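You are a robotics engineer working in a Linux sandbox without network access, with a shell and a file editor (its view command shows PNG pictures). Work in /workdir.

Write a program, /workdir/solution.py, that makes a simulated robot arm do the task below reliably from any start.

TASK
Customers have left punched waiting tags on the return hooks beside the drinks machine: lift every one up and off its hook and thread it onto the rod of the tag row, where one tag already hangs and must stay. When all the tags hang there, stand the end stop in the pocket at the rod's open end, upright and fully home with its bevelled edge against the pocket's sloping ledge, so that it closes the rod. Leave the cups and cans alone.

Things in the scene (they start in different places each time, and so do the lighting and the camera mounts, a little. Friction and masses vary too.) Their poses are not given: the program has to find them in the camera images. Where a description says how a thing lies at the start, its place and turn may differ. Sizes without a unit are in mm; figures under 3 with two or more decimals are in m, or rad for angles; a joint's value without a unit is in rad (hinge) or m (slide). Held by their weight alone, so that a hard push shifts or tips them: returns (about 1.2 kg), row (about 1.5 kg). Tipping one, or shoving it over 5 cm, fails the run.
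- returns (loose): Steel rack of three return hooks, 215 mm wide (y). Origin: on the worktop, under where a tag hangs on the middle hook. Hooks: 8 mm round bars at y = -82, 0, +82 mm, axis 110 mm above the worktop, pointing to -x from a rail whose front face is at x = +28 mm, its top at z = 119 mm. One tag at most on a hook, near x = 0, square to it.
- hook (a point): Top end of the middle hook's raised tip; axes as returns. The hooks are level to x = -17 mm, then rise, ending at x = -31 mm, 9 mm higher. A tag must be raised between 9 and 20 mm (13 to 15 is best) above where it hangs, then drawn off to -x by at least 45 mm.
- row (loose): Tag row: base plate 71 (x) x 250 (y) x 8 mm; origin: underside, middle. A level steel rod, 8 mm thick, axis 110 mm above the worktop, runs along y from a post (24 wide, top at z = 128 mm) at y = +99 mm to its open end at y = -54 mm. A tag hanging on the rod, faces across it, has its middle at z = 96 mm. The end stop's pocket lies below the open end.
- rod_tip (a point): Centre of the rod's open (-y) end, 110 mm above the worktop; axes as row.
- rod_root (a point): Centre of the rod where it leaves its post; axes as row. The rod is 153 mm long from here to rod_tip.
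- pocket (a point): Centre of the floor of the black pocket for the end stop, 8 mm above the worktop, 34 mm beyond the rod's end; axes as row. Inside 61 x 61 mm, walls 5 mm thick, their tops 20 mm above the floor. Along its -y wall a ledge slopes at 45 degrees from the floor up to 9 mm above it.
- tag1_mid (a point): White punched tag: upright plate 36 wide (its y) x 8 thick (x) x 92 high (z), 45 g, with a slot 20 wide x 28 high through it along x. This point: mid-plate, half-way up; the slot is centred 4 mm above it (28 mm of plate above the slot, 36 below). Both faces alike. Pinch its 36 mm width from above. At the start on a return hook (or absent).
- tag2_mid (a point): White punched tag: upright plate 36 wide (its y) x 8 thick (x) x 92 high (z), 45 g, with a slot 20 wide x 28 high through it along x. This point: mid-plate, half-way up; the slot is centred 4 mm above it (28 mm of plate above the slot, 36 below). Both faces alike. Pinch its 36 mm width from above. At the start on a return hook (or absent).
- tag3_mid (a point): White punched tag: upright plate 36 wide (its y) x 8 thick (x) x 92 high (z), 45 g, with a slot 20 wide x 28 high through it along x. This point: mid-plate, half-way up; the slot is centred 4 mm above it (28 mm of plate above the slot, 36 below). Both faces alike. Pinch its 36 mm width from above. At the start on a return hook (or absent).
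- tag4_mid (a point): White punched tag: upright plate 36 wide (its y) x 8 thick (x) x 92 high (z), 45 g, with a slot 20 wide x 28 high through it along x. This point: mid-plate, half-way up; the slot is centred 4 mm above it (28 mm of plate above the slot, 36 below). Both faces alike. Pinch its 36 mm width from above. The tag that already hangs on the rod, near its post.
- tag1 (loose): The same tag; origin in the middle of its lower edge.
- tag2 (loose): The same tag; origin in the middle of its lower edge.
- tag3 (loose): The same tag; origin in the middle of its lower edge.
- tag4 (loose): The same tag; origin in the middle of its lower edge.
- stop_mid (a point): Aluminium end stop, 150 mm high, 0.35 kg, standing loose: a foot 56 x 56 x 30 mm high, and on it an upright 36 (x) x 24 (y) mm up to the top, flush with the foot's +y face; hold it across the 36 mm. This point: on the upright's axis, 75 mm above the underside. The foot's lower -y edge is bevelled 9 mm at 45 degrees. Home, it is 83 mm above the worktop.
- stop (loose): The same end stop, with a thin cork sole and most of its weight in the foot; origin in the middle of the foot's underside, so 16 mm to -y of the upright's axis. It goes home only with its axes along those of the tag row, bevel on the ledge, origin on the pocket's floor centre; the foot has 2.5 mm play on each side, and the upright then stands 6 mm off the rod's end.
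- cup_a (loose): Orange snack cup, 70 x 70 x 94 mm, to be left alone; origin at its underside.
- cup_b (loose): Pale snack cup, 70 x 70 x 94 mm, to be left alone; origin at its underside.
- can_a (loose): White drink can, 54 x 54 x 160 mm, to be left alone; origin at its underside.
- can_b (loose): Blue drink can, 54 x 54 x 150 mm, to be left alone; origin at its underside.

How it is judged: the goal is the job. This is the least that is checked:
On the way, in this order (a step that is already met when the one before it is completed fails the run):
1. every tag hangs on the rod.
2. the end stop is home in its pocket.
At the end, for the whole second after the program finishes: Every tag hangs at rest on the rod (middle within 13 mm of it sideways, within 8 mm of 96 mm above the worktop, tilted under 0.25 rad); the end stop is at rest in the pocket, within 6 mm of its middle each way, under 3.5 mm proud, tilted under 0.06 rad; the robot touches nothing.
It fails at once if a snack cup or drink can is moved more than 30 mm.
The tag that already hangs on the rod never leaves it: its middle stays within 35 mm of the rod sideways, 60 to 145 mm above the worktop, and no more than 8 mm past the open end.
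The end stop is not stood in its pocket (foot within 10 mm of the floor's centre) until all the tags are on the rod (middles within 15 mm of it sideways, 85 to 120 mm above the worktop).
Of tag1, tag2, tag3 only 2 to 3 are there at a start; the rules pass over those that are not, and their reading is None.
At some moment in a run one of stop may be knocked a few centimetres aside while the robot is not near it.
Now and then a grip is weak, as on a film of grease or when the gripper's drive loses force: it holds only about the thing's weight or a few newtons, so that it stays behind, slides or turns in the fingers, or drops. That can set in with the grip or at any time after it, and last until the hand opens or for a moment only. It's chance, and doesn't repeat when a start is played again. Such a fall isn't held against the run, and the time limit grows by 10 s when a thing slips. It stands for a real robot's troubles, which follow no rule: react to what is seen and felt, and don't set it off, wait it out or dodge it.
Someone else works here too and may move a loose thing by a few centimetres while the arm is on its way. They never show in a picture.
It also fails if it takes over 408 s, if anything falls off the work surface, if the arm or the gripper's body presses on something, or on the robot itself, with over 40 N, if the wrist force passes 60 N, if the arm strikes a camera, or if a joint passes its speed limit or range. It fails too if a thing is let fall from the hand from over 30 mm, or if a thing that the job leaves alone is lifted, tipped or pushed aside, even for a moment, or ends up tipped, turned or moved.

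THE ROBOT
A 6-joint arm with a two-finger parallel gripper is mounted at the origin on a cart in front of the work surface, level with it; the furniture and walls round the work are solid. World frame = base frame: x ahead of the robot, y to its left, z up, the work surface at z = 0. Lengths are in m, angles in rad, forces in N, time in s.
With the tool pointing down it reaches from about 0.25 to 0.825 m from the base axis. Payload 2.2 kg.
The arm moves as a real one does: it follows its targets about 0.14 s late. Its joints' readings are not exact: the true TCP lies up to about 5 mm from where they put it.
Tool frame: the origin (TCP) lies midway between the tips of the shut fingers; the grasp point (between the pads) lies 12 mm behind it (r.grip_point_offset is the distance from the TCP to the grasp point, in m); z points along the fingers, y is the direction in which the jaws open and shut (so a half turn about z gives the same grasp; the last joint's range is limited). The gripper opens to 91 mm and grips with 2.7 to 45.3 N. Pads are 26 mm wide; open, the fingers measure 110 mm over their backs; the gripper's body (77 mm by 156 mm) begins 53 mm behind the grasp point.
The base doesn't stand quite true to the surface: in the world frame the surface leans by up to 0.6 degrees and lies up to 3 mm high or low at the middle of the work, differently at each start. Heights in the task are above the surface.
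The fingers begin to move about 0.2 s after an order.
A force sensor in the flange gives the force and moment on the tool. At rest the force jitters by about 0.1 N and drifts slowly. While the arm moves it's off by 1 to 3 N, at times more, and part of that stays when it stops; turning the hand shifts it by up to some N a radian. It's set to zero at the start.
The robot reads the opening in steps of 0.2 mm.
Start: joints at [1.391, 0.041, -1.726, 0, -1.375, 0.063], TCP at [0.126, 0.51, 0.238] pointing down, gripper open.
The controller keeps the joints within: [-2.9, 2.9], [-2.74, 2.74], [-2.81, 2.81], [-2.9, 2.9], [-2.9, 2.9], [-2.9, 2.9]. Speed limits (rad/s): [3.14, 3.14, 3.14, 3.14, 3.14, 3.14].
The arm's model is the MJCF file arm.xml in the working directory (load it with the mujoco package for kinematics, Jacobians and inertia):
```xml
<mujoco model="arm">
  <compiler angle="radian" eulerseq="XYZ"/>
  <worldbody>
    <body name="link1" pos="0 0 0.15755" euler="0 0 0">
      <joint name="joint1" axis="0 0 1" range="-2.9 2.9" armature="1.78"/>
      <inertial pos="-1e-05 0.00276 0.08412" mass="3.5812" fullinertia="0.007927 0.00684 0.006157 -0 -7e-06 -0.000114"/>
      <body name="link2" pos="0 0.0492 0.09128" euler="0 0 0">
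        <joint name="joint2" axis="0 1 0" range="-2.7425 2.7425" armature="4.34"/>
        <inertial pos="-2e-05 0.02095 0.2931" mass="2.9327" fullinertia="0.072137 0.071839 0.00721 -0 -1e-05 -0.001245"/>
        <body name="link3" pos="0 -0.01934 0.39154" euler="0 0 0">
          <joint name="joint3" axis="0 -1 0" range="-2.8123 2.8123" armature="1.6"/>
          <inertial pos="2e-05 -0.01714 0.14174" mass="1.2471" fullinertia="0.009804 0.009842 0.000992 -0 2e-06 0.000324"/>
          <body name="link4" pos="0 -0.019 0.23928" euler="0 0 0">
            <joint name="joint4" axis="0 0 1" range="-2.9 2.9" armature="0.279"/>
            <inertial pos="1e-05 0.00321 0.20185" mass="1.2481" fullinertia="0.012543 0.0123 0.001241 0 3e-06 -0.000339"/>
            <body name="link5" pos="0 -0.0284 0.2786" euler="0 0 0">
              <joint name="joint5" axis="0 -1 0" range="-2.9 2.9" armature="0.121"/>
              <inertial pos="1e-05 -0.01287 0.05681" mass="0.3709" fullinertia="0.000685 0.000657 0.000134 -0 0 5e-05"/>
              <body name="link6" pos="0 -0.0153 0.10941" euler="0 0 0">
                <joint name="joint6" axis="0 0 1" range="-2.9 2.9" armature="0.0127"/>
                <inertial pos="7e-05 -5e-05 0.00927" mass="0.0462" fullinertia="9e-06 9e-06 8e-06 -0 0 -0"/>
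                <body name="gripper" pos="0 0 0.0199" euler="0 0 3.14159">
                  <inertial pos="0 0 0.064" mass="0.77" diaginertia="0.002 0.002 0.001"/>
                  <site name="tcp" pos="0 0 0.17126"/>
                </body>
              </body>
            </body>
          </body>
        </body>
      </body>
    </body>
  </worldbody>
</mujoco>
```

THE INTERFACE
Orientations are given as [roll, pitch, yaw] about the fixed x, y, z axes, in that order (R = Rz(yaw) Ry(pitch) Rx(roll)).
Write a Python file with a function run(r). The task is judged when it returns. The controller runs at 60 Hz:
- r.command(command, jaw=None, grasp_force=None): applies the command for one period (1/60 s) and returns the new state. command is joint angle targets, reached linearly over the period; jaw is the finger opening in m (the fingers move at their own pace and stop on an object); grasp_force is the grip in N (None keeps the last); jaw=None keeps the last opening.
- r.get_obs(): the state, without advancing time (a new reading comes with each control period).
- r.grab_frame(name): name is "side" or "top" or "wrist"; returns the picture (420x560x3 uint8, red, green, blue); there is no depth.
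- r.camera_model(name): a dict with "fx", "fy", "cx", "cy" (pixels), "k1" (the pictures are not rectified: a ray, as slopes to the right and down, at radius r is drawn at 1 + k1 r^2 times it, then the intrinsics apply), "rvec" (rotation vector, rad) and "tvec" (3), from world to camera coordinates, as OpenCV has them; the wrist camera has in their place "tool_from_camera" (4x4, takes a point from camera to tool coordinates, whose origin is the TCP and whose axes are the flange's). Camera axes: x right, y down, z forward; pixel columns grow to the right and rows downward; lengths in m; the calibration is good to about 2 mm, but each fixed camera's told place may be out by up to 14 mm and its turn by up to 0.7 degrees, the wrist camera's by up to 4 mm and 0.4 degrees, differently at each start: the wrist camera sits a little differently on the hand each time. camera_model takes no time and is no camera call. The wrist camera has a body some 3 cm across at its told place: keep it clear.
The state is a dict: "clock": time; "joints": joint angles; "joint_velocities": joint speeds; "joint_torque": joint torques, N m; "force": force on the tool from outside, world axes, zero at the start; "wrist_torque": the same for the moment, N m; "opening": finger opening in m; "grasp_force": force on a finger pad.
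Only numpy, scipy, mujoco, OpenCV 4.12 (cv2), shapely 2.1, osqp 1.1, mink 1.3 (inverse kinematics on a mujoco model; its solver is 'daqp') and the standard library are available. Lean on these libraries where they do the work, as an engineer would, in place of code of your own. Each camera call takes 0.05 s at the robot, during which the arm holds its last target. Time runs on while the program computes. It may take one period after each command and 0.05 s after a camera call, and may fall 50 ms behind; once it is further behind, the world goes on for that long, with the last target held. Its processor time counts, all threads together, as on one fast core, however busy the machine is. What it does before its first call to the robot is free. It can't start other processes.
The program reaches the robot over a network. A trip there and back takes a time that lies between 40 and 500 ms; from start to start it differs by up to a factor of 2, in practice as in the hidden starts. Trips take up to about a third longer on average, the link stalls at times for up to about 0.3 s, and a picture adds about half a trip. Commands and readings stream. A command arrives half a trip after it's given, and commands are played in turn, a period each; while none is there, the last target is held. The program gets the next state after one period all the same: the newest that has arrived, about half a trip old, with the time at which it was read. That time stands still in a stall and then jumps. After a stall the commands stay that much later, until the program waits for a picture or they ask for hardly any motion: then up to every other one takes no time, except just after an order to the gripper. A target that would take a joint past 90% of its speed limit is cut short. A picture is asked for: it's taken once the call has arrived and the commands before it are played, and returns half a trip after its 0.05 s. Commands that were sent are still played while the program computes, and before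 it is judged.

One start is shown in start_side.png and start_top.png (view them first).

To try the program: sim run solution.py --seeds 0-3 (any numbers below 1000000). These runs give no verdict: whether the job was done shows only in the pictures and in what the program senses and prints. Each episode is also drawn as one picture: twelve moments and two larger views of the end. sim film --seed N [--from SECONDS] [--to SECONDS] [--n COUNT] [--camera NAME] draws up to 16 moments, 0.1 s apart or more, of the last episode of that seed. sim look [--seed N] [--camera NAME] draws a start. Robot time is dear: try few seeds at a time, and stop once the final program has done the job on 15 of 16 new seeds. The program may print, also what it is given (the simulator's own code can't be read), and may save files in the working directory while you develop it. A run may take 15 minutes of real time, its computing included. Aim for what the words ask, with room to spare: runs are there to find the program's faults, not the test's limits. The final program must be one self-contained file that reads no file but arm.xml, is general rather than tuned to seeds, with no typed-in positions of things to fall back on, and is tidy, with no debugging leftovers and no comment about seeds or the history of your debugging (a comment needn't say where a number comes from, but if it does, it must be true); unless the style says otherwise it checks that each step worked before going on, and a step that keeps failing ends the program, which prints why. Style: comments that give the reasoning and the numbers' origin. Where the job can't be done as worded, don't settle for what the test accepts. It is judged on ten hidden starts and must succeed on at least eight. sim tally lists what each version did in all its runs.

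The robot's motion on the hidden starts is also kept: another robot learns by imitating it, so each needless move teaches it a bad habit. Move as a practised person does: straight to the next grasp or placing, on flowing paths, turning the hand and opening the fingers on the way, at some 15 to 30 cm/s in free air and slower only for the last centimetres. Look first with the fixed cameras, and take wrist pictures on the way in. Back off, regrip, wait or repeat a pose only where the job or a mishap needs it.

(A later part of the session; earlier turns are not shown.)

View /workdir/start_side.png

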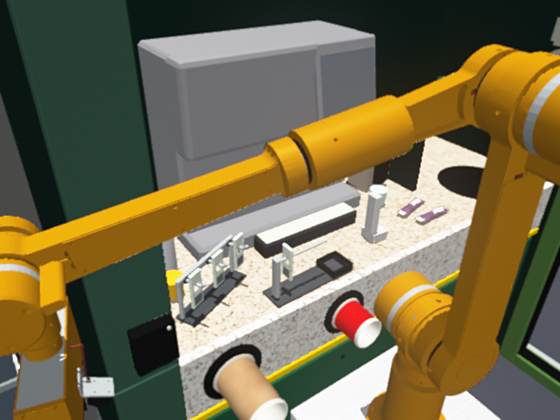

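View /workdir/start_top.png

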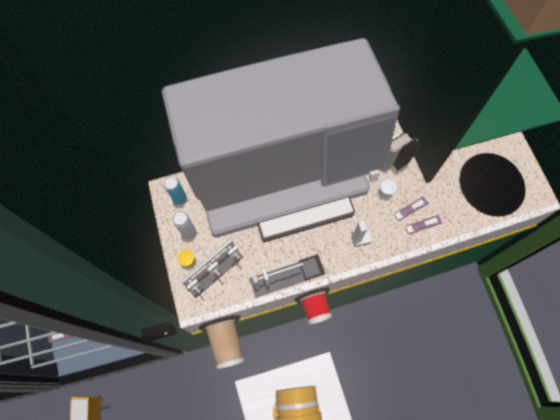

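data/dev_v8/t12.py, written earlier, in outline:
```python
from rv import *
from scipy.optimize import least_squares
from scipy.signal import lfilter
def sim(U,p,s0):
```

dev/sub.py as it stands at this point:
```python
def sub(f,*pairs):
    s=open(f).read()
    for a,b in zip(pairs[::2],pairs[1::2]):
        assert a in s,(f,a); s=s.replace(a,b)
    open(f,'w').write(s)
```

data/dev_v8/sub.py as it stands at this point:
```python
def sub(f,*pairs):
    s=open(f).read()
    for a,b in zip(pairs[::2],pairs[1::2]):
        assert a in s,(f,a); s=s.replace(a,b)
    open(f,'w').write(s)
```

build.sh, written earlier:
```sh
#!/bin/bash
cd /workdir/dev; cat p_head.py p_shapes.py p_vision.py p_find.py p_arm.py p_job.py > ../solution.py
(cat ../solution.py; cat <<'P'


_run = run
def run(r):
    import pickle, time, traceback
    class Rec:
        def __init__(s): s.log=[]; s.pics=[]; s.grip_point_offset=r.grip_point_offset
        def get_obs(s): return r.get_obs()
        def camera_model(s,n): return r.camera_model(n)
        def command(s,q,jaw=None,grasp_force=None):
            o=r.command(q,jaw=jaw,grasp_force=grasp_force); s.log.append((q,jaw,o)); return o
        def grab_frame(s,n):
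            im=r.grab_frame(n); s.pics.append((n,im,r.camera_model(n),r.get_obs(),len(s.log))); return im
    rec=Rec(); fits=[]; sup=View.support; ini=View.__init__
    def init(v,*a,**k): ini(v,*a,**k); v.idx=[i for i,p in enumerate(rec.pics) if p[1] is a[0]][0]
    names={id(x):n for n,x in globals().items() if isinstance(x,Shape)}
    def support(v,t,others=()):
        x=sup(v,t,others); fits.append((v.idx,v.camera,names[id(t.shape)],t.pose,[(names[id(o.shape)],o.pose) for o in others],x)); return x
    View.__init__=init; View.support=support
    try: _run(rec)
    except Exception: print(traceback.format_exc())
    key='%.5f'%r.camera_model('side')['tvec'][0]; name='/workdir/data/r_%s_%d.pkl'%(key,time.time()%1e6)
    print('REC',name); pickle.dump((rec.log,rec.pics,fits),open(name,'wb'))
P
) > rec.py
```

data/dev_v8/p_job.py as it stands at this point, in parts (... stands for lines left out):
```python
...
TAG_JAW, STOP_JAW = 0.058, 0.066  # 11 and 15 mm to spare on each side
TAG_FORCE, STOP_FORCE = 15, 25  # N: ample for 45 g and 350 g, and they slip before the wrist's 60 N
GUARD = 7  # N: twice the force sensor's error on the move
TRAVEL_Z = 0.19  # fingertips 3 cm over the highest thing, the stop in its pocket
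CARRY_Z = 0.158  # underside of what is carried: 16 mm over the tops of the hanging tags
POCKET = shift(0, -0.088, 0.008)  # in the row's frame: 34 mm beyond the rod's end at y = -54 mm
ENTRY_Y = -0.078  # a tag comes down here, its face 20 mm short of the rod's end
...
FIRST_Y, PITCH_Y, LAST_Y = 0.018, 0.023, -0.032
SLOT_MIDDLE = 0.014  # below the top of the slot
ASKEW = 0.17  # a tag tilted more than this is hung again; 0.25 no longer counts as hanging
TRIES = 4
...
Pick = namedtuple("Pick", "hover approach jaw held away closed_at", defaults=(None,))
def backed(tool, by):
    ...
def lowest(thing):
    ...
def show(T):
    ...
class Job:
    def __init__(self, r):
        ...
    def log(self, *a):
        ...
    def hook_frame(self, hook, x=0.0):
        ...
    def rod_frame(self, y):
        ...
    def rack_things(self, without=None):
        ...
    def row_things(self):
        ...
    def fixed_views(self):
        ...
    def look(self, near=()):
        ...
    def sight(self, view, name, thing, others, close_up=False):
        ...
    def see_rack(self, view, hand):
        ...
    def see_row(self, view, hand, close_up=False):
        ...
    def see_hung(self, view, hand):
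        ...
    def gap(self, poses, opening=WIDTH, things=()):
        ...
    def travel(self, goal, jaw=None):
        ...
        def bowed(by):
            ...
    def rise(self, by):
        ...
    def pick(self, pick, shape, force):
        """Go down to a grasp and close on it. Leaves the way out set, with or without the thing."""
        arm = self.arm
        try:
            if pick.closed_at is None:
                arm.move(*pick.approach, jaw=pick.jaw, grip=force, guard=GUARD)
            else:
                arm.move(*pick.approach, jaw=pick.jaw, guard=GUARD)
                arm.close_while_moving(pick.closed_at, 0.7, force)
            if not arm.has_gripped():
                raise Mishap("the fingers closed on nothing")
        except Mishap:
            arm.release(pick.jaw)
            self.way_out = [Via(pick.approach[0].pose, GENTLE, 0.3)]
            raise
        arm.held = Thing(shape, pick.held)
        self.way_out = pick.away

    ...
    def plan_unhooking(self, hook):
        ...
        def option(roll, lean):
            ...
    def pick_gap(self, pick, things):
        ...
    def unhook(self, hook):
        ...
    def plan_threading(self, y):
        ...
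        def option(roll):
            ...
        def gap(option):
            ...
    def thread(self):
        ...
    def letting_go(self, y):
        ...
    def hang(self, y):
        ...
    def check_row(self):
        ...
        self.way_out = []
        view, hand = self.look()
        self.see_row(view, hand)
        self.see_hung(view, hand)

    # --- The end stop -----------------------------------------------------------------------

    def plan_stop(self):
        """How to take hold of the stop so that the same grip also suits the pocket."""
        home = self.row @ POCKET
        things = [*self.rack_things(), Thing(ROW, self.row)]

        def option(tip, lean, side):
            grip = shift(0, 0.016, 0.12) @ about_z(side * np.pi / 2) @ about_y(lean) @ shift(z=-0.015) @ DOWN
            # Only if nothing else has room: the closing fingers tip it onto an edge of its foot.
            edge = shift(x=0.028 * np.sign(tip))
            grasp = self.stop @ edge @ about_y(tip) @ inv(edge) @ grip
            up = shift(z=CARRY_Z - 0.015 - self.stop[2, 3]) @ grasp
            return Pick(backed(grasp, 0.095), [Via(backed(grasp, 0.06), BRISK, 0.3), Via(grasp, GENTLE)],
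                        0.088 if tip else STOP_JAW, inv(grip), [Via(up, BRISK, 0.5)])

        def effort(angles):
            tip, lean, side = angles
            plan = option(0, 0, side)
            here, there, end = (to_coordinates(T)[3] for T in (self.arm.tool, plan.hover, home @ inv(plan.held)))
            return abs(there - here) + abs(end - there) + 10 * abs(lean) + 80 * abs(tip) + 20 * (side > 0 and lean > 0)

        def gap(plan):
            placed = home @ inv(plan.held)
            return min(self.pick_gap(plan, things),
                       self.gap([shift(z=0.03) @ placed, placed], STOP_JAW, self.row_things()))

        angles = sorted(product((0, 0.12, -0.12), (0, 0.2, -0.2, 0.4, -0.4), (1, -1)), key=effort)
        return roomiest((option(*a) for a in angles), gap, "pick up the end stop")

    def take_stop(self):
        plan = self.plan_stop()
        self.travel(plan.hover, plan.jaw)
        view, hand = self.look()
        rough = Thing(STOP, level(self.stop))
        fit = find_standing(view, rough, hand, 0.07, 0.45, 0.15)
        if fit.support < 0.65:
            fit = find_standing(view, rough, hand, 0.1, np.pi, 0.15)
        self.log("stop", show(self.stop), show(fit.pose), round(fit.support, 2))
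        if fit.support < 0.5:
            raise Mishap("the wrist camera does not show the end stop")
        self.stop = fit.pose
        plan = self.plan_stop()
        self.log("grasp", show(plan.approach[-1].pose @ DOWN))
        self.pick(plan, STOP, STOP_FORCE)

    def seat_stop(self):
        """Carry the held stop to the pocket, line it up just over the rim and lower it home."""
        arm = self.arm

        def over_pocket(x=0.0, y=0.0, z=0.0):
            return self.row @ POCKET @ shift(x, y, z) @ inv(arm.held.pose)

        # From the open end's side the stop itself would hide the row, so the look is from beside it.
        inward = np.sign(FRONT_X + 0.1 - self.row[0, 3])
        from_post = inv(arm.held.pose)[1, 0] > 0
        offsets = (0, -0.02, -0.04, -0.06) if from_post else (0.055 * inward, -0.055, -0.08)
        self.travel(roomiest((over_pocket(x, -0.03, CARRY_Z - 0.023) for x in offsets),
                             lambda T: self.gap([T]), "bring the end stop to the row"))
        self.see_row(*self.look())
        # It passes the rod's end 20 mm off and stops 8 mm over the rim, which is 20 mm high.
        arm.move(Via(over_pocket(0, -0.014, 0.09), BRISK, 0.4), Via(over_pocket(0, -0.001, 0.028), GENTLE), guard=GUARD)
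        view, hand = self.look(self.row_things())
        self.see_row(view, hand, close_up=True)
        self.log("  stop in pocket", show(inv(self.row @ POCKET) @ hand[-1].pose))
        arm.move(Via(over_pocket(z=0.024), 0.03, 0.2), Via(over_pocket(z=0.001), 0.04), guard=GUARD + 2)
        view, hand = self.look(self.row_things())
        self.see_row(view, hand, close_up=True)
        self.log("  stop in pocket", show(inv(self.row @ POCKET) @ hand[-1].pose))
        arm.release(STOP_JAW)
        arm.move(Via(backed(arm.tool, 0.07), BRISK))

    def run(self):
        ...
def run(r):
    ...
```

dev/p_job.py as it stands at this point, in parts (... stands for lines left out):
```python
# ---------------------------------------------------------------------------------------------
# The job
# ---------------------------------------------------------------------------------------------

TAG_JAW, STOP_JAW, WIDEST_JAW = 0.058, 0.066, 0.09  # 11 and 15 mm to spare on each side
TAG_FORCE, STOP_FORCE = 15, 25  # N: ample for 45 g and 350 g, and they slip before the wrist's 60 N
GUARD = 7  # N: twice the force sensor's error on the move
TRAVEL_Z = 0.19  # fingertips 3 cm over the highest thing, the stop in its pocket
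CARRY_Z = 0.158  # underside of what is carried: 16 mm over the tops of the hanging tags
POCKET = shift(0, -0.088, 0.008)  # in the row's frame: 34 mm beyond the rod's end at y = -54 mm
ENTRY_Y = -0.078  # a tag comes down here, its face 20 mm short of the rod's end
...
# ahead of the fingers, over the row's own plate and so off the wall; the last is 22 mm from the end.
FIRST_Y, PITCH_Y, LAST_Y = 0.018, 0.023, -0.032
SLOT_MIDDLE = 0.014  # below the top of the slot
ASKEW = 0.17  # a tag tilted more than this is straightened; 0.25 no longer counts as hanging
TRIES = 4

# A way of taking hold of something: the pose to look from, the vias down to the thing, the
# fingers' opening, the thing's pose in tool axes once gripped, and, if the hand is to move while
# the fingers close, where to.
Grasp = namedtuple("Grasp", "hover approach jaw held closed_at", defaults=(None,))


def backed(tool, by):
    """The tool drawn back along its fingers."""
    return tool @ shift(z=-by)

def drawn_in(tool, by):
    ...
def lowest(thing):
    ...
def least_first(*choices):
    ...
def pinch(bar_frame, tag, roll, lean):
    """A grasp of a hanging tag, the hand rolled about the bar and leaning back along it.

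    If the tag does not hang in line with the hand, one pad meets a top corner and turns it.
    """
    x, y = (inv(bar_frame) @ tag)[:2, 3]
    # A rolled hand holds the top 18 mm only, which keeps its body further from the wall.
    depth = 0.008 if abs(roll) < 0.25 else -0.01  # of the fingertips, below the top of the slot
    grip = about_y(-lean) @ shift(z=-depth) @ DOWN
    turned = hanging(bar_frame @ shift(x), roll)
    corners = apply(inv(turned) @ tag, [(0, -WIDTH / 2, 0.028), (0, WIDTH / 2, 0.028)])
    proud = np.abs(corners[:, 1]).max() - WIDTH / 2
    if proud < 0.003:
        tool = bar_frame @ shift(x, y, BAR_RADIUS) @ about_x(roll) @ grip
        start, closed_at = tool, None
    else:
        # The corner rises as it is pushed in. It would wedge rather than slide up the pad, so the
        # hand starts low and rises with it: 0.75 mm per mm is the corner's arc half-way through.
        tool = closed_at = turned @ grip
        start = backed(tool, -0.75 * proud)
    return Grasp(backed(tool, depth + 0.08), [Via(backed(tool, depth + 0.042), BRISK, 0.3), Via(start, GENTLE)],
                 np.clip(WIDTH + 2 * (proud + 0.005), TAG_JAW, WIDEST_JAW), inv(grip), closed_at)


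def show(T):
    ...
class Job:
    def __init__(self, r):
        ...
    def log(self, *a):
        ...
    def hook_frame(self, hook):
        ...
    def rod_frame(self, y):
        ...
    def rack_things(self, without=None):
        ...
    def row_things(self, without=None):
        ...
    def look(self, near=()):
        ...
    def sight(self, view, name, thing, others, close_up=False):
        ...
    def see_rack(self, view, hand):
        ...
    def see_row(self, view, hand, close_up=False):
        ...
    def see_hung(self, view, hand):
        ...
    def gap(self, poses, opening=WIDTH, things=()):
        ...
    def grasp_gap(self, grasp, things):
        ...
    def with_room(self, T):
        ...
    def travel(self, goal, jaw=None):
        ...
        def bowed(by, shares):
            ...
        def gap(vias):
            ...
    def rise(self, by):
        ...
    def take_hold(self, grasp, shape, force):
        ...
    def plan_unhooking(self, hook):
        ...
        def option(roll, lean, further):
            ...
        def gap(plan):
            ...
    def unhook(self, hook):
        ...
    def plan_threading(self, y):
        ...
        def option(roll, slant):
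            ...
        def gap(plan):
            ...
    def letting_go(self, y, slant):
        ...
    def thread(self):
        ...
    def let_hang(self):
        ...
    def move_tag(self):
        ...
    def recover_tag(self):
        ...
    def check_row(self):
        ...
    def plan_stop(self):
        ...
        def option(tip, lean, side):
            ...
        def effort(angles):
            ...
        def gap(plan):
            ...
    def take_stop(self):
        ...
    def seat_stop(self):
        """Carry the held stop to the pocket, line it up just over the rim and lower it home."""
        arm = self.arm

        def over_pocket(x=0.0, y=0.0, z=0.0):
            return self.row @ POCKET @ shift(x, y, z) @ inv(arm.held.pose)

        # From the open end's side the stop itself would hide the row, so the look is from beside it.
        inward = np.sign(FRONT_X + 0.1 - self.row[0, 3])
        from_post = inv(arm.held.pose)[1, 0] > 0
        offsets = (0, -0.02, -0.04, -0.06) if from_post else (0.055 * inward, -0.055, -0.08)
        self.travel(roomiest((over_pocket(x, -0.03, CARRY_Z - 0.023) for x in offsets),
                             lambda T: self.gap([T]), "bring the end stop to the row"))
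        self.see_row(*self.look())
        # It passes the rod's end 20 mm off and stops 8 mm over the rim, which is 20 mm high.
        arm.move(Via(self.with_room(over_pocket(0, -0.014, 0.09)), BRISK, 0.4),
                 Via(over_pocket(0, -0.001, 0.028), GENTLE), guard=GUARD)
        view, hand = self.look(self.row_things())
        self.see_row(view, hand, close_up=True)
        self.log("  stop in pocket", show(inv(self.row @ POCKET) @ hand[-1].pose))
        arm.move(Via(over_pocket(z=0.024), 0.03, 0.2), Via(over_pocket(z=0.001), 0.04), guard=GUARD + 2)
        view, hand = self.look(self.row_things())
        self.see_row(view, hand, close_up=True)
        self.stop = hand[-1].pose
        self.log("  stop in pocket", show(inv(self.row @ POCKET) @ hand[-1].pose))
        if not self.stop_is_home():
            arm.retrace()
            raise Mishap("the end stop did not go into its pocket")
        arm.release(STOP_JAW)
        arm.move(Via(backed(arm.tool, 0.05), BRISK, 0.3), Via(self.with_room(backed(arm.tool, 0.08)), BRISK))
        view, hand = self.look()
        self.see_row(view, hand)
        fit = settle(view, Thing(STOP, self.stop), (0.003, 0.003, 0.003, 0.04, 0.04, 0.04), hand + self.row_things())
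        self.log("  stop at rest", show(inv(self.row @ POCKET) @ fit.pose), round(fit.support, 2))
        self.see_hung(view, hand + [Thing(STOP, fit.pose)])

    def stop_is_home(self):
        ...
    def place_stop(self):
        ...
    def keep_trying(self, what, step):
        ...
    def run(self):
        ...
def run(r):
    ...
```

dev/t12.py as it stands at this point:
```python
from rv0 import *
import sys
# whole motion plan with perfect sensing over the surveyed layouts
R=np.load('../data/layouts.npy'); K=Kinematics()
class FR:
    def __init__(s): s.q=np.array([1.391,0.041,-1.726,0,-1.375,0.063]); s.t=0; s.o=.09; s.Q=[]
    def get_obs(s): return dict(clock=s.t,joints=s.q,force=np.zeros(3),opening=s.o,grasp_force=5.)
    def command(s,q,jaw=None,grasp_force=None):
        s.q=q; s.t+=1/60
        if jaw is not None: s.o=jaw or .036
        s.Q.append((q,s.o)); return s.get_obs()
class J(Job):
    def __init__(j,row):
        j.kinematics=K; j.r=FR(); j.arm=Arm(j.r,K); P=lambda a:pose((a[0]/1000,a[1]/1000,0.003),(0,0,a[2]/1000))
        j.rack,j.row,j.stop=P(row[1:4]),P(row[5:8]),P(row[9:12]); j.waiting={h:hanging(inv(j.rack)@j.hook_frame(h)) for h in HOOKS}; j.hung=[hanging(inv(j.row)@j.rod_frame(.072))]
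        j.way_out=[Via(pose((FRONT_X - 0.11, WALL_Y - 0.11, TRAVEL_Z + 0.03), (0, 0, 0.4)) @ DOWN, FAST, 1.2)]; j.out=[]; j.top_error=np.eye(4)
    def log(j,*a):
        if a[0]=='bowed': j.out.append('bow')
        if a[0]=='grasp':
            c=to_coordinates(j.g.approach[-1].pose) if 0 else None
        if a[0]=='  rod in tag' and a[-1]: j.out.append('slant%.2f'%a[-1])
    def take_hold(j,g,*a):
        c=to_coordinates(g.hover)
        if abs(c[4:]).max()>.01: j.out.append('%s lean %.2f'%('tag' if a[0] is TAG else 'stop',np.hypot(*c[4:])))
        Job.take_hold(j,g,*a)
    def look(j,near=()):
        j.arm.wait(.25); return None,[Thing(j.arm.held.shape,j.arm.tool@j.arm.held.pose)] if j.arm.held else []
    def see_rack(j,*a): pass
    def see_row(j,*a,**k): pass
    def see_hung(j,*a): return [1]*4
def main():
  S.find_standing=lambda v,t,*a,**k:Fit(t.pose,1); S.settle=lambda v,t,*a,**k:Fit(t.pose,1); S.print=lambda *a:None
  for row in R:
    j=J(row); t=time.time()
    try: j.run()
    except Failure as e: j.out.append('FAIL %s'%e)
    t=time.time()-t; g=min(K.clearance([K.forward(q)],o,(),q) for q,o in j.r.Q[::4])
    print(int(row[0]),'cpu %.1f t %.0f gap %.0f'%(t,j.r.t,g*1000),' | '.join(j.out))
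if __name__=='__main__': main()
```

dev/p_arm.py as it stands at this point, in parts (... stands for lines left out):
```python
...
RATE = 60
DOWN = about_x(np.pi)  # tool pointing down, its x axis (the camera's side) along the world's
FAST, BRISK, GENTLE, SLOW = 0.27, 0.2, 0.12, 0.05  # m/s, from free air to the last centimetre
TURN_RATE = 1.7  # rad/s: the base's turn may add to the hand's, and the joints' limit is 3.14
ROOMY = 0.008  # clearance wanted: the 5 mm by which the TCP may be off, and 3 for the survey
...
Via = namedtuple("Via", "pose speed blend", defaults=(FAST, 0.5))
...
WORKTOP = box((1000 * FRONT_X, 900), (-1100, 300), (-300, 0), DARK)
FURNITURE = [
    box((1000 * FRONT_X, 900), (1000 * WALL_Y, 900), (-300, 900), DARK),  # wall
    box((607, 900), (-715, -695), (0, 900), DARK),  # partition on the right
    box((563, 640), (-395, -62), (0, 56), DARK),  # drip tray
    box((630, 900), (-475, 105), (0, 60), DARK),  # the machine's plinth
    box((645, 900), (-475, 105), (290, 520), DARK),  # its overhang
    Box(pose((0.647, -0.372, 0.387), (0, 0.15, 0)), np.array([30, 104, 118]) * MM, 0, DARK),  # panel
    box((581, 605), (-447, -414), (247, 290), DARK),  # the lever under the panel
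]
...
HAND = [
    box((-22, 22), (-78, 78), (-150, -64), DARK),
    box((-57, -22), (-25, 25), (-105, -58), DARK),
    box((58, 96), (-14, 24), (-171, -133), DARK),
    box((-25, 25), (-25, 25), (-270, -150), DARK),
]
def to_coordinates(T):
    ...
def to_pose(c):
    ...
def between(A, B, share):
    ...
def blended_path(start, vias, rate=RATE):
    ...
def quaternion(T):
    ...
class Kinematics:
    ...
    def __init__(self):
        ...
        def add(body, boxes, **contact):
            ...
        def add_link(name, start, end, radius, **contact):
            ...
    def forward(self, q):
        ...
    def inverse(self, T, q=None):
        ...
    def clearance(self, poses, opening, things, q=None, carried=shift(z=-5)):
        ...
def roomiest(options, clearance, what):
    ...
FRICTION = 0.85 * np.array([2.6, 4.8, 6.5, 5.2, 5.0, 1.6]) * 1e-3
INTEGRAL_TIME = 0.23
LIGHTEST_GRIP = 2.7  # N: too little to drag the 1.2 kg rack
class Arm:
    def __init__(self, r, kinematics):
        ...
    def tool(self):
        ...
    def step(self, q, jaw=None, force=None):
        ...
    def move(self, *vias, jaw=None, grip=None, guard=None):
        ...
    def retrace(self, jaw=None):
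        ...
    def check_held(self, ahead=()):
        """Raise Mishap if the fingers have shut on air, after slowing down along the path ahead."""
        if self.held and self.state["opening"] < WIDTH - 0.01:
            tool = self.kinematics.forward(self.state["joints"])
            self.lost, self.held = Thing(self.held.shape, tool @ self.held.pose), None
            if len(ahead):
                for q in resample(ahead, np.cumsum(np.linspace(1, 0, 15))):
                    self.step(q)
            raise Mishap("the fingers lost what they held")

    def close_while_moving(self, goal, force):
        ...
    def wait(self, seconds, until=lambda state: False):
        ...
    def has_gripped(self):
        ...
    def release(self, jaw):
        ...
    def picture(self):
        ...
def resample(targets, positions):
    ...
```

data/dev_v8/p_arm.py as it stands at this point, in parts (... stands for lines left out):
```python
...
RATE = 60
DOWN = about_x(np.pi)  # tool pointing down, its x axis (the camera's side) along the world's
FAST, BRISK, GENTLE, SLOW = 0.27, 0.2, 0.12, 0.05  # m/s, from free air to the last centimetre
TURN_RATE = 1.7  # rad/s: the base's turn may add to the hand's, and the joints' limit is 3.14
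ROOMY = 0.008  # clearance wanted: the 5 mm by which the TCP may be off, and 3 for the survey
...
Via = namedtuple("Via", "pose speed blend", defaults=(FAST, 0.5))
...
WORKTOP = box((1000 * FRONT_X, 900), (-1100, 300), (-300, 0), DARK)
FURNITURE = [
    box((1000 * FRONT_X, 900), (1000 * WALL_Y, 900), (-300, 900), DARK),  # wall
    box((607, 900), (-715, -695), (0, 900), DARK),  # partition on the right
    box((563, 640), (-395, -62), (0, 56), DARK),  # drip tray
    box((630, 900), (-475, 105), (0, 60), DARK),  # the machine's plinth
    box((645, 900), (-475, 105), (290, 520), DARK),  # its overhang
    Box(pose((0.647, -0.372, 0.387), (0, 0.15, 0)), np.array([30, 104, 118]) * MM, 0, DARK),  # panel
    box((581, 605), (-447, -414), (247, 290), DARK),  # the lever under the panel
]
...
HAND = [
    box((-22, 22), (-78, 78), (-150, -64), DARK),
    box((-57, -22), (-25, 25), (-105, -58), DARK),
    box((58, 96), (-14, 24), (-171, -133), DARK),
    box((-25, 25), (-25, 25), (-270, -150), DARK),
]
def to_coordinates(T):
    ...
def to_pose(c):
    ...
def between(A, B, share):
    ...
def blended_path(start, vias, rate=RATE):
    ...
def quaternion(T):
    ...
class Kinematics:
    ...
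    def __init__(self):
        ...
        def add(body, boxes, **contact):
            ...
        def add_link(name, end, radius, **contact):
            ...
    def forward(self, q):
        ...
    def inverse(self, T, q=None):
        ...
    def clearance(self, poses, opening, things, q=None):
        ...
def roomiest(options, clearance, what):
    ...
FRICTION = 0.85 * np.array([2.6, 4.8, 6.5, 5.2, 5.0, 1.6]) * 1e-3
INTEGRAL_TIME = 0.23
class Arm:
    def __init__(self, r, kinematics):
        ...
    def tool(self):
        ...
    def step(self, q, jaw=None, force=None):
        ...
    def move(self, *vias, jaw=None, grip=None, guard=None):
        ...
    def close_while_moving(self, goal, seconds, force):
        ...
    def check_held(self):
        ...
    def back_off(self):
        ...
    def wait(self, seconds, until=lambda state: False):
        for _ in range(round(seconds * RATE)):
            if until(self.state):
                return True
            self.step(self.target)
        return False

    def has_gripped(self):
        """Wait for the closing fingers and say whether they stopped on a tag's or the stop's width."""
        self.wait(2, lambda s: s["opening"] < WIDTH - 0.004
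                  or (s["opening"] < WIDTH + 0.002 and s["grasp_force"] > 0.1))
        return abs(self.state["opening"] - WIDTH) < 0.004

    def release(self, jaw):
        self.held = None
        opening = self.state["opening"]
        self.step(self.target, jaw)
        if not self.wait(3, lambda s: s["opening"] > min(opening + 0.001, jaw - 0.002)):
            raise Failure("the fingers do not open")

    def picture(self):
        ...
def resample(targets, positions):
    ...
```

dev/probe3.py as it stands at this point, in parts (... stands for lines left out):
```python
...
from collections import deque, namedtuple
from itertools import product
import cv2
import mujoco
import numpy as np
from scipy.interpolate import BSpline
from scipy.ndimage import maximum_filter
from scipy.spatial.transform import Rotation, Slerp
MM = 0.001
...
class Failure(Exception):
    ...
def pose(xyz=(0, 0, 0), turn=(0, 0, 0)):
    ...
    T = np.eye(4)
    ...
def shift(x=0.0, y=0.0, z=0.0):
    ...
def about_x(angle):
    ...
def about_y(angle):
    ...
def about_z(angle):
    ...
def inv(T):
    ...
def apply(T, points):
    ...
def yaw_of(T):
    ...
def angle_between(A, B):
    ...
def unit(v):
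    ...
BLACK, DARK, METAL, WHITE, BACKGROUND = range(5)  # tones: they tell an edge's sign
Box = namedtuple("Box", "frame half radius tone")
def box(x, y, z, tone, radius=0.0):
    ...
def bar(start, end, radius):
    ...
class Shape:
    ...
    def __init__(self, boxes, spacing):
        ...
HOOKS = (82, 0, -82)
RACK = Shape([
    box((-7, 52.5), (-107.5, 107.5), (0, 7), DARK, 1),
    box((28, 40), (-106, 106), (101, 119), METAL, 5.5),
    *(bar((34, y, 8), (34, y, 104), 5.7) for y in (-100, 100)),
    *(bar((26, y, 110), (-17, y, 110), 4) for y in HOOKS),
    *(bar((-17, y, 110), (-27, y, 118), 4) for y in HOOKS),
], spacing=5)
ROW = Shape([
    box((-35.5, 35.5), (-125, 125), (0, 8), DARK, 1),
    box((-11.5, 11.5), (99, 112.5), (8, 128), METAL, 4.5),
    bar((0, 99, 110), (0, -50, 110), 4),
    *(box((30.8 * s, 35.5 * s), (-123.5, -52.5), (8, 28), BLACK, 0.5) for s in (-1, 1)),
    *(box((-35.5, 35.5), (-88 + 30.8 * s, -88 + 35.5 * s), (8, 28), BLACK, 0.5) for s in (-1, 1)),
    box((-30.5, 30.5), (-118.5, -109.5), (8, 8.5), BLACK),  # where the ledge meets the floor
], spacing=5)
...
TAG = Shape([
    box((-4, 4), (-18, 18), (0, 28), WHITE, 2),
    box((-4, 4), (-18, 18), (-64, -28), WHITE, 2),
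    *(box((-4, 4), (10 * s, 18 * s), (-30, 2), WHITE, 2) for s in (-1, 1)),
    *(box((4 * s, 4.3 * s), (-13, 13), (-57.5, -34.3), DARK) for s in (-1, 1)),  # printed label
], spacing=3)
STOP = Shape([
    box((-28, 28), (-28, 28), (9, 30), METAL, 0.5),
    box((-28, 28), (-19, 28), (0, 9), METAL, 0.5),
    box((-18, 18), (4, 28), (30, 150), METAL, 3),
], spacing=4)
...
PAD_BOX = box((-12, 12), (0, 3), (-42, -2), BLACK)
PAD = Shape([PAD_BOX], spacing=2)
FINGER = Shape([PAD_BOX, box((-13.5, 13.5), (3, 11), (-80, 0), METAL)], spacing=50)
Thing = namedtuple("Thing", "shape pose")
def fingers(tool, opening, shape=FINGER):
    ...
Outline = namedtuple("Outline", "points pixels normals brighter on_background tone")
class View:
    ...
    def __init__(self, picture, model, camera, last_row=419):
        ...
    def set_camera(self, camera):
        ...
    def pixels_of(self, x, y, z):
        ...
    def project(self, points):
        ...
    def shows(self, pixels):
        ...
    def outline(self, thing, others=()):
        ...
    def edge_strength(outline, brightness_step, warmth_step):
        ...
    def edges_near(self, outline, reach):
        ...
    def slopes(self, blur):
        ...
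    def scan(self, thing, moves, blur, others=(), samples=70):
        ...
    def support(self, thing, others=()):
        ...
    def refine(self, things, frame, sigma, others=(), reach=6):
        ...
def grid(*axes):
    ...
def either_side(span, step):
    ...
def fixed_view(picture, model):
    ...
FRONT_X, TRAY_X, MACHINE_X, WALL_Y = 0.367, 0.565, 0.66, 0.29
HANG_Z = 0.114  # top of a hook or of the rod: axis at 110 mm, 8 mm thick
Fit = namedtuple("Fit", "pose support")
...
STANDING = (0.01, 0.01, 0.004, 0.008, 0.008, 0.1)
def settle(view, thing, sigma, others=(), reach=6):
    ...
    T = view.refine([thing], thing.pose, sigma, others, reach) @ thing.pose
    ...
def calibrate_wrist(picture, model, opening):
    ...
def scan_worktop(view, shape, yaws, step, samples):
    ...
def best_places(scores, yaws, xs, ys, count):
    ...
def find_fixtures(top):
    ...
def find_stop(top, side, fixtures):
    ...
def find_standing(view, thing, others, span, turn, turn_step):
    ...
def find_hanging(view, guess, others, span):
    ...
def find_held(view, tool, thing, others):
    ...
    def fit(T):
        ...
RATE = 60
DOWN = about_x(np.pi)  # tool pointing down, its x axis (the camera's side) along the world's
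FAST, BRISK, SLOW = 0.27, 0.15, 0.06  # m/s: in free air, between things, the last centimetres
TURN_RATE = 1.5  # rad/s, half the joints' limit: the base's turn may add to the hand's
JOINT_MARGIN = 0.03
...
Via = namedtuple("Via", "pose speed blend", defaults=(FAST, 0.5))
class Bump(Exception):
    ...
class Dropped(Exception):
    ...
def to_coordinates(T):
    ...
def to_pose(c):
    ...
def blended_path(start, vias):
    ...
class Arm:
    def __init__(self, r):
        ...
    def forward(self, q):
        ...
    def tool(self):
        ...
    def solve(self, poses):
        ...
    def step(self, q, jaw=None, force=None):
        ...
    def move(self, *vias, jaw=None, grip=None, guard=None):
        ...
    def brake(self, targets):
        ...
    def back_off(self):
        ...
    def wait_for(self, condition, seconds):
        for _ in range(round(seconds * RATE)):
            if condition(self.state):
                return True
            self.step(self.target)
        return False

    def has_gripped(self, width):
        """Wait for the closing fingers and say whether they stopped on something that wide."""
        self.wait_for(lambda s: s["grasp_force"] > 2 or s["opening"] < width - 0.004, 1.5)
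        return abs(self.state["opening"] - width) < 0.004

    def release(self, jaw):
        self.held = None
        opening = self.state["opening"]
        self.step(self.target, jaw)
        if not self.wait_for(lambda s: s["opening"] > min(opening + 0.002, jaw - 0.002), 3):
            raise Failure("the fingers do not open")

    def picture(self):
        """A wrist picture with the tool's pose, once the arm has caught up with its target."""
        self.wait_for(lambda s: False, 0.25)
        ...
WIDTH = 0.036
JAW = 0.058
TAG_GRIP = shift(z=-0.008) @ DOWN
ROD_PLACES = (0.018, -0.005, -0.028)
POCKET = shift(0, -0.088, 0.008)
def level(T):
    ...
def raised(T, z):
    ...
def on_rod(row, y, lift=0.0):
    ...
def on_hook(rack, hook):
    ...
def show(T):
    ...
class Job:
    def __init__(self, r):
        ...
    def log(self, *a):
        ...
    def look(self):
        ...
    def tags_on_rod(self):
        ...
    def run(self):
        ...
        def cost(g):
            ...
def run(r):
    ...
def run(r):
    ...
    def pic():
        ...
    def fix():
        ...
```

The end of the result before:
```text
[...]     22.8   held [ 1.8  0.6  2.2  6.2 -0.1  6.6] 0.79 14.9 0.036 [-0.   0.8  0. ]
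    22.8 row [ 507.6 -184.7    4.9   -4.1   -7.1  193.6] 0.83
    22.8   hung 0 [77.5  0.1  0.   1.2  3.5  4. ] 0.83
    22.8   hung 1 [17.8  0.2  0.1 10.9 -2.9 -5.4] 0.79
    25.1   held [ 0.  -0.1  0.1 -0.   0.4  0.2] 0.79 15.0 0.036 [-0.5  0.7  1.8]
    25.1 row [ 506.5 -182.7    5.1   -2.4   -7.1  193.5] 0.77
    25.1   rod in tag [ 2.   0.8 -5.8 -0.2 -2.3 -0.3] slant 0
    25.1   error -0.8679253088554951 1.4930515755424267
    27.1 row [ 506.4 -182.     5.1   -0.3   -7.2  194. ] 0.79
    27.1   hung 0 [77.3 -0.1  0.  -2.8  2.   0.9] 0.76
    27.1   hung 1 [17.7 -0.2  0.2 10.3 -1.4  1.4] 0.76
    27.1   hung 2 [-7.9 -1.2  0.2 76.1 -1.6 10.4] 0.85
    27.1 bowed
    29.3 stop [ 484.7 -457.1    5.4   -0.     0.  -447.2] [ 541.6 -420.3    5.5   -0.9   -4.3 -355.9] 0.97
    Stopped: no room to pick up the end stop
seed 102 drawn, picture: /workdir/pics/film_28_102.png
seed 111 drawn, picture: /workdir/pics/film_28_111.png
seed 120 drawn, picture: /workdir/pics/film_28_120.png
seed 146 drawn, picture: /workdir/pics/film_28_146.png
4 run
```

```bash
cd /workdir/dev; cat > t16.py <<'E'
from t12 import *
rng=np.random.default_rng(1); from collections import Counter
def opt(j,turn,lean,depth=.045):
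    grip=shift(0,.016,.15-depth+.015)@about_z(turn)@about_y(lean)@shift(z=-.015)@DOWN; tool=j.stop@grip
    return grip,tool
def ok(j,turn,lean,place=True):
    narrow=abs(np.sin(turn))<.5; depth=.036 if narrow else .045; jaw=.054 if narrow else .066
    grip,tool=opt(j,turn,lean,depth); things=j.rack_things()[:1]+j.row_things(); home=j.row@POCKET; placed=home@grip
    up=backed(tool,.143/-tool[2,2])
    g=min(j.gap([backed(tool,.095),backed(tool,.06),tool],jaw,things),K.clearance([between(tool,up,s) for s in np.linspace(.2,1,5)],.036,things,carried=inv(grip)))
    if place: g=min(g,j.gap([shift(z=.03)@placed,placed],.034 if narrow else jaw,things))
    return g
C=Counter(); L=(0,.2,-.2,.4,-.4)
for row in R:
  for k in range(10):
    j=J(row); a=rng.uniform(0,6.28); d=rng.uniform(.03,.07); j.stop=shift(d*np.cos(a),d*np.sin(a))@j.stop@about_z(rng.uniform(-3,3))
    if not .39<j.stop[0,3]<.565: continue
    if min(np.max(np.abs(apply(inv(T),j.stop[:3,3]))[:2]-(.075,.16)) for T in (j.row,j.rack@shift(x=.02)))<0: continue
    j.waiting={}; j.hung=[hanging(inv(j.row)@j.rod_frame(y)) for y in (.072,.018,-.005,-.028)]; C['n']+=1
    j.arm.target=K.inverse(j.rod_frame(0)@shift(z=.08)@DOWN)
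    try: j.plan_stop(); C['A']+=1
    except Failure: pass
    w=max(ok(j,t,l) for t in (np.pi/2,-np.pi/2) for l in L)>.004; n=max(ok(j,t,l) for t in (0,np.pi) for l in L)>.004; o=max(ok(j,t*np.pi/2,l,False) for t in range(4) for l in L+(.6,-.6))>.004
    C['wide']+=w; C['B']+=w or n; C['C']+=w or o
    if not(w or n): print(int(row[0]),np.round(j.stop[:2,3],3).tolist(),round(yaw_of(j.stop),2),np.round(j.row[:2,3],3).tolist(),o)
print(C)
E
python3 t16.py
```

```text
109 [0.538, -0.366] 0.52 [0.491, 0.115] False
109 [0.557, -0.424] -0.82 [0.491, 0.115] True
109 [0.545, -0.368] -0.97 [0.491, 0.115] False
109 [0.54, -0.395] -2.01 [0.491, 0.115] False
110 [0.55, -0.419] -1.13 [0.46, 0.123] True
110 [0.545, -0.393] -2.79 [0.46, 0.123] True
110 [0.555, -0.427] -2.64 [0.46, 0.123] True
110 [0.547, -0.356] 0.15 [0.46, 0.123] False
111 [0.534, -0.484] -1.63 [0.512, -0.181] True
118 [0.551, -0.405] 2.04 [0.481, 0.141] True
121 [0.531, -0.396] -2.72 [0.459, -0.198] True
121 [0.555, -0.492] -2.1 [0.459, -0.198] True
138 [0.559, -0.426] -0.3 [0.491, -0.223] False
138 [0.543, -0.412] 1.4 [0.491, -0.223] True
141 [0.548, -0.361] -1.41 [0.521, 0.137] False
146 [0.536, -0.375] -0.78 [0.502, -0.154] False
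Counter({'n': 415, 'C': np.int64(408), 'A': 400, 'B': np.int64(399), 'wide': np.int64(387)})
```

```bash
cd /workdir/dev; python3 - <<'E'
s=open('t16.py').read()
s=s.replace("""    up=backed(tool,.143/-tool[2,2])
    g=min(j.gap([backed(tool,.095),backed(tool,.06),tool],jaw,things),K.clearance([between(tool,up,s) for s in np.linspace(.2,1,5)],.036,things,carried=inv(grip)))
""","""    g=-1
    for pull in (0,.04,.08):
        up=shift(-pull)@backed(tool,.143/-tool[2,2]); mid=backed(tool,depth+.008)
        g=max(g,min(j.gap([shift(-pull/2)@backed(tool,.095),mid,tool],jaw,things),K.clearance([between(tool,up,s) for s in np.linspace(.2,1,5)],.036,things,carried=inv(grip))))
""").replace("L=(0,.2,-.2,.4,-.4)","L=(0,.2,-.2,.4,-.4,.6,-.6)").replace("L+(.6,-.6)","L")
open('t17.py','w').write(s)
E
python3 t17.py
```

```text
109 [0.538, -0.366] 0.52 [0.491, 0.115] False
109 [0.545, -0.368] -0.97 [0.491, 0.115] False
109 [0.54, -0.395] -2.01 [0.491, 0.115] True
110 [0.555, -0.427] -2.64 [0.46, 0.123] True
111 [0.534, -0.484] -1.63 [0.512, -0.181] True
Counter({'n': 415, 'C': np.int64(413), 'B': np.int64(410), 'A': 400, 'wide': np.int64(400)})
```

```bash
cd /workdir/dev; python3 - <<'E'
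from sub import sub
s=open('p_job.py').read()
a=s.index('    def plan_stop(self):'); b=s.index('    def take_stop(self):')
s=s[:a]+'''    def plan_stop(self):
        """A grasp of the stop that also suits the pocket, and the via that lifts it.

        Under the machine's panel the hand must lean away. It can only lean about the axis of its
        jaws, so as a last resort it takes the upright across the 24 mm rather than the 36.
        """
        home = self.row @ POCKET
        things = [*self.rack_things(), *self.row_things()]

        def option(quarters, lean, pull):
            # Across the 24 mm one finger is over the rod in the end, so it comes down less far.
            width, depth = (WIDTH, 0.045) if quarters % 2 else (0.024, 0.036)
            grip = (shift(0, 0.016, 0.165 - depth) @ about_z(quarters * np.pi / 2) @ about_y(lean)
                    @ shift(z=-0.015) @ DOWN)
            tool = self.stop @ grip
            grasp = Grasp(shift(-pull / 2) @ backed(tool, 0.095),
                          [Via(backed(tool, depth + 0.012), BRISK, 0.3), Via(tool, GENTLE)],
                          width + 0.03, inv(grip), width)
            # It leaves the way it came, and further towards the robot if need be.
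            up = shift(-pull) @ backed(tool, (CARRY_Z - 0.015 - self.stop[2, 3]) / -tool[2, 2])
            return grasp, Via(up, BRISK, 0.5)

        def turning(quarters):
            grasp, _ = option(quarters, 0, 0)
            yaws = [to_coordinates(T)[3] for T in (self.arm.tool, grasp.hover, home @ inv(grasp.held))]
            return np.abs(np.diff(yaws)).sum()

        def effort(choice):
            quarters, lean, pull = choice
            hidden = quarters == 1 and lean > 0  # the tags would hide the foot from the camera
            return turns[quarters] + 10 * abs(lean) + 20 * pull + 20 * (hidden or quarters % 2 == 0)

        def gap(plan):
            grasp, up = plan
            placed = home @ inv(grasp.held)
            lifting = [between(grasp.approach[-1].pose, up.pose, share) for share in np.linspace(0.2, 1, 5)]
            return min(self.grasp_gap(grasp, things),
                       self.kinematics.clearance(lifting, grasp.width, things, carried=grasp.held),
                       self.gap([backed(placed, 0.05), placed], grasp.width + 0.01, things))

        turns = [turning(quarters) for quarters in range(4)]
        choices = sorted(product(range(4), either_side(0.6, 0.2), (0, 0.04, 0.08)), key=effort)
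        return roomiest((option(*choice) for choice in choices), gap, "pick up the end stop")

'''+s[b:]
open('p_job.py','w').write(s)
sub('p_job.py','TAG_JAW, STOP_JAW, WIDEST_JAW = 0.058, 0.066, 0.09  # 11 and 15 mm to spare on each side','TAG_JAW, WIDEST_JAW = 0.058, 0.09  # the usual opening leaves 11 mm on each side of a tag',
'''# fingers' opening, the thing's pose in tool axes once gripped, and, if the hand is to move while
# the fingers close, where to.
Grasp = namedtuple("Grasp", "hover approach jaw held closed_at", defaults=(None,))''','''# fingers' opening, the thing's pose in tool axes once gripped, its width between the fingers, and,
# if the hand is to move while they close, where to.
Grasp = namedtuple("Grasp", "hover approach jaw held width closed_at", defaults=(None,))''',
'inv(grip), closed_at)','inv(grip), WIDTH, closed_at)','if not arm.has_gripped():','if not arm.has_gripped(grasp.width):',
'from_post = inv(arm.held.pose)[1, 0] > 0','hidden = inv(arm.held.pose)[1, 0] < -0.5',
'offsets = (0, -0.02, -0.04, -0.06) if from_post else (0.055 * inward, -0.055, -0.08)','offsets = (0.055 * inward, -0.055, -0.08) if hidden else (0, -0.02, -0.04, -0.06, -0.09)',
'arm.release(STOP_JAW)','arm.release(arm.jaw + 0.01)',
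'''        self.see_hung(view, hand + [Thing(STOP, fit.pose)])
''','')
sub('p_arm.py','''        if jaw is not None:
            self.jaw = jaw or WIDTH
''','''        self.jaw = jaw or self.jaw
''','self.state["opening"] < WIDTH - 0.01:','self.state["opening"] < 0.018:  # nothing held is under 24 mm',
'''    def has_gripped(self):
        """Wait for the closing fingers and say whether they lie flat on the 36 mm of a thing.

        A flat grip reads 35.8 to 36.0 mm; a tag wedged askew between the pads reads 38.
        """
        self.wait(2, lambda s: s["opening"] < WIDTH - 0.004
                  or (s["opening"] < WIDTH + 0.0007 and s["grasp_force"] > 0.1))
        return -0.002 < self.state["opening"] - WIDTH < 0.0007
''','''    def has_gripped(self, width):
        """Wait for the closing fingers and say whether they lie flat on a thing of this width.

        A flat grip on a tag reads 35.8 to 36.0 mm; one wedged askew between the pads reads 38.
        """
        self.jaw = width
        self.wait(2, lambda s: s["opening"] < width - 0.004
                  or (s["opening"] < width + 0.0007 and s["grasp_force"] > 0.1))
        return -0.002 < self.state["opening"] - width < 0.0007
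''')
sub('t12.py','if jaw is not None: s.o=jaw or .036','if jaw is not None: s.o=jaw or s.w',"        Job.take_hold(j,g,*a)","        j.r.w=g.width\n        if g.width<.03: j.out.append('NARROW')\n        Job.take_hold(j,g,*a)")
E
./build.sh; python3 t12.py | grep -E "stop|FAIL|bow|gap [^8]"; cat > t18.py <<'E'
from t12 import *
S.find_standing=lambda v,t,*a,**k:Fit(t.pose,1); S.settle=lambda v,t,*a,**k:Fit(t.pose,1); S.print=lambda *a:None
rng=np.random.default_rng(1); from collections import Counter; C=Counter()
for row in R:
  for k in range(10):
    j=J(row); a=rng.uniform(0,6.28); d=rng.uniform(.03,.07); j.stop=shift(d*np.cos(a),d*np.sin(a))@j.stop@about_z(rng.uniform(-3,3))
    if not .39<j.stop[0,3]<.565: continue
    if min(np.max(np.abs(apply(inv(T),j.stop[:3,3]))[:2]-(.075,.16)) for T in (j.row,j.rack@shift(x=.02)))<0: continue
    j.waiting={}; j.hung=[hanging(inv(j.row)@j.rod_frame(y)) for y in (.072,.018,-.005,-.028)]; C['n']+=1
    j.r.q=j.arm.target=K.inverse(j.rod_frame(-.03)@shift(z=.08)@DOWN); j.way_out=[]; t=time.time()
    try: j.place_stop(); C['ok']+=1
    except Failure as e: j.out.append('FAIL %s'%e)
    t=time.time()-t; g=min([1]+[K.clearance([K.forward(q)],o,(),q) for q,o in j.r.Q[::4]])
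    if g<.005 or any(o[0] in 'FN' for o in j.out): print(int(row[0]),np.round(j.stop[:2,3],3).tolist(),'cpu %.1f gap %.0f'%(t,g*1000),j.out)
print(C)
E
python3 t18.py
```

```text
104 cpu 0.2 t 36 gap 8 tag lean 0.10 | stop lean 0.20
105 cpu 0.2 t 35 gap 8 tag lean 0.30 | stop lean 0.20
109 cpu 0.2 t 37 gap 8 stop lean 0.20
110 cpu 0.2 t 37 gap 8 stop lean 0.40
111 cpu 0.4 t 36 gap 8 tag lean 0.20 | stop lean 0.40 | NARROW
115 cpu 0.2 t 34 gap 7 
121 cpu 0.2 t 34 gap 8 bow | stop lean 0.40
135 cpu 0.2 t 38 gap 8 tag lean 0.30 | stop lean 0.40
138 cpu 0.2 t 37 gap 8 tag lean 0.10 | bow
141 cpu 0.2 t 35 gap 8 stop lean 0.20
146 cpu 0.3 t 35 gap 8 tag lean 0.50 | stop lean 0.40
104 [0.43, -0.265] cpu 0.1 gap 8 ['stop lean 0.20', 'NARROW']
109 [0.489, 0.027] cpu 0.3 gap 8 ['stop lean 0.60', 'NARROW']
109 [0.489, 0.027] cpu 0.4 gap 5 ['bow', 'stop lean 0.60']
109 [0.545, -0.368] cpu 0.2 gap 1000 ['FAIL no room to pick up the end stop']
110 [0.465, 0.036] cpu 0.3 gap 8 ['stop lean 0.40', 'NARROW']
110 [0.465, 0.036] cpu 0.4 gap 4 ['stop lean 0.60']
110 [0.465, 0.036] cpu 0.3 gap 8 ['stop lean 0.40', 'NARROW']
111 [0.527, -0.267] cpu 0.2 gap 8 ['stop lean 0.40', 'NARROW']
111 [0.527, -0.267] cpu 0.4 gap 3 ['bow']
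111 [0.534, -0.484] cpu 0.2 gap 1000 ['FAIL no room to pick up the end stop']
111 [0.527, -0.267] cpu 0.2 gap 8 ['bow', 'stop lean 0.40', 'NARROW']
115 [0.443, -0.268] cpu 0.2 gap 8 ['bow', 'stop lean 0.20', 'NARROW']
118 [0.495, 0.054] cpu 0.4 gap 5 ['stop lean 0.20']
121 [0.453, -0.286] cpu 0.2 gap 8 ['stop lean 0.40', 'NARROW']
130 [0.493, 0.057] cpu 0.2 gap 8 ['bow', 'NARROW']
133 [0.46, -0.224] cpu 0.2 gap 8 ['stop lean 0.40', 'NARROW']
133 [0.46, -0.224] cpu 0.1 gap 8 ['stop lean 0.20', 'NARROW']
135 [0.487, -0.331] cpu 0.1 gap 8 ['stop lean 0.20', 'NARROW']
138 [0.478, -0.31] cpu 0.3 gap 8 ['stop lean 0.60', 'NARROW']
142 [0.478, 0.038] cpu 0.2 gap 8 ['stop lean 0.40', 'NARROW']
146 [0.508, -0.242] cpu 0.2 gap 8 ['stop lean 0.40', 'NARROW']
146 [0.508, -0.242] cpu 0.2 gap 8 ['stop lean 0.40', 'NARROW']
146 [0.508, -0.242] cpu 0.2 gap 8 ['stop lean 0.40', 'NARROW']
Counter({'n': 415, 'ok': 413})
```

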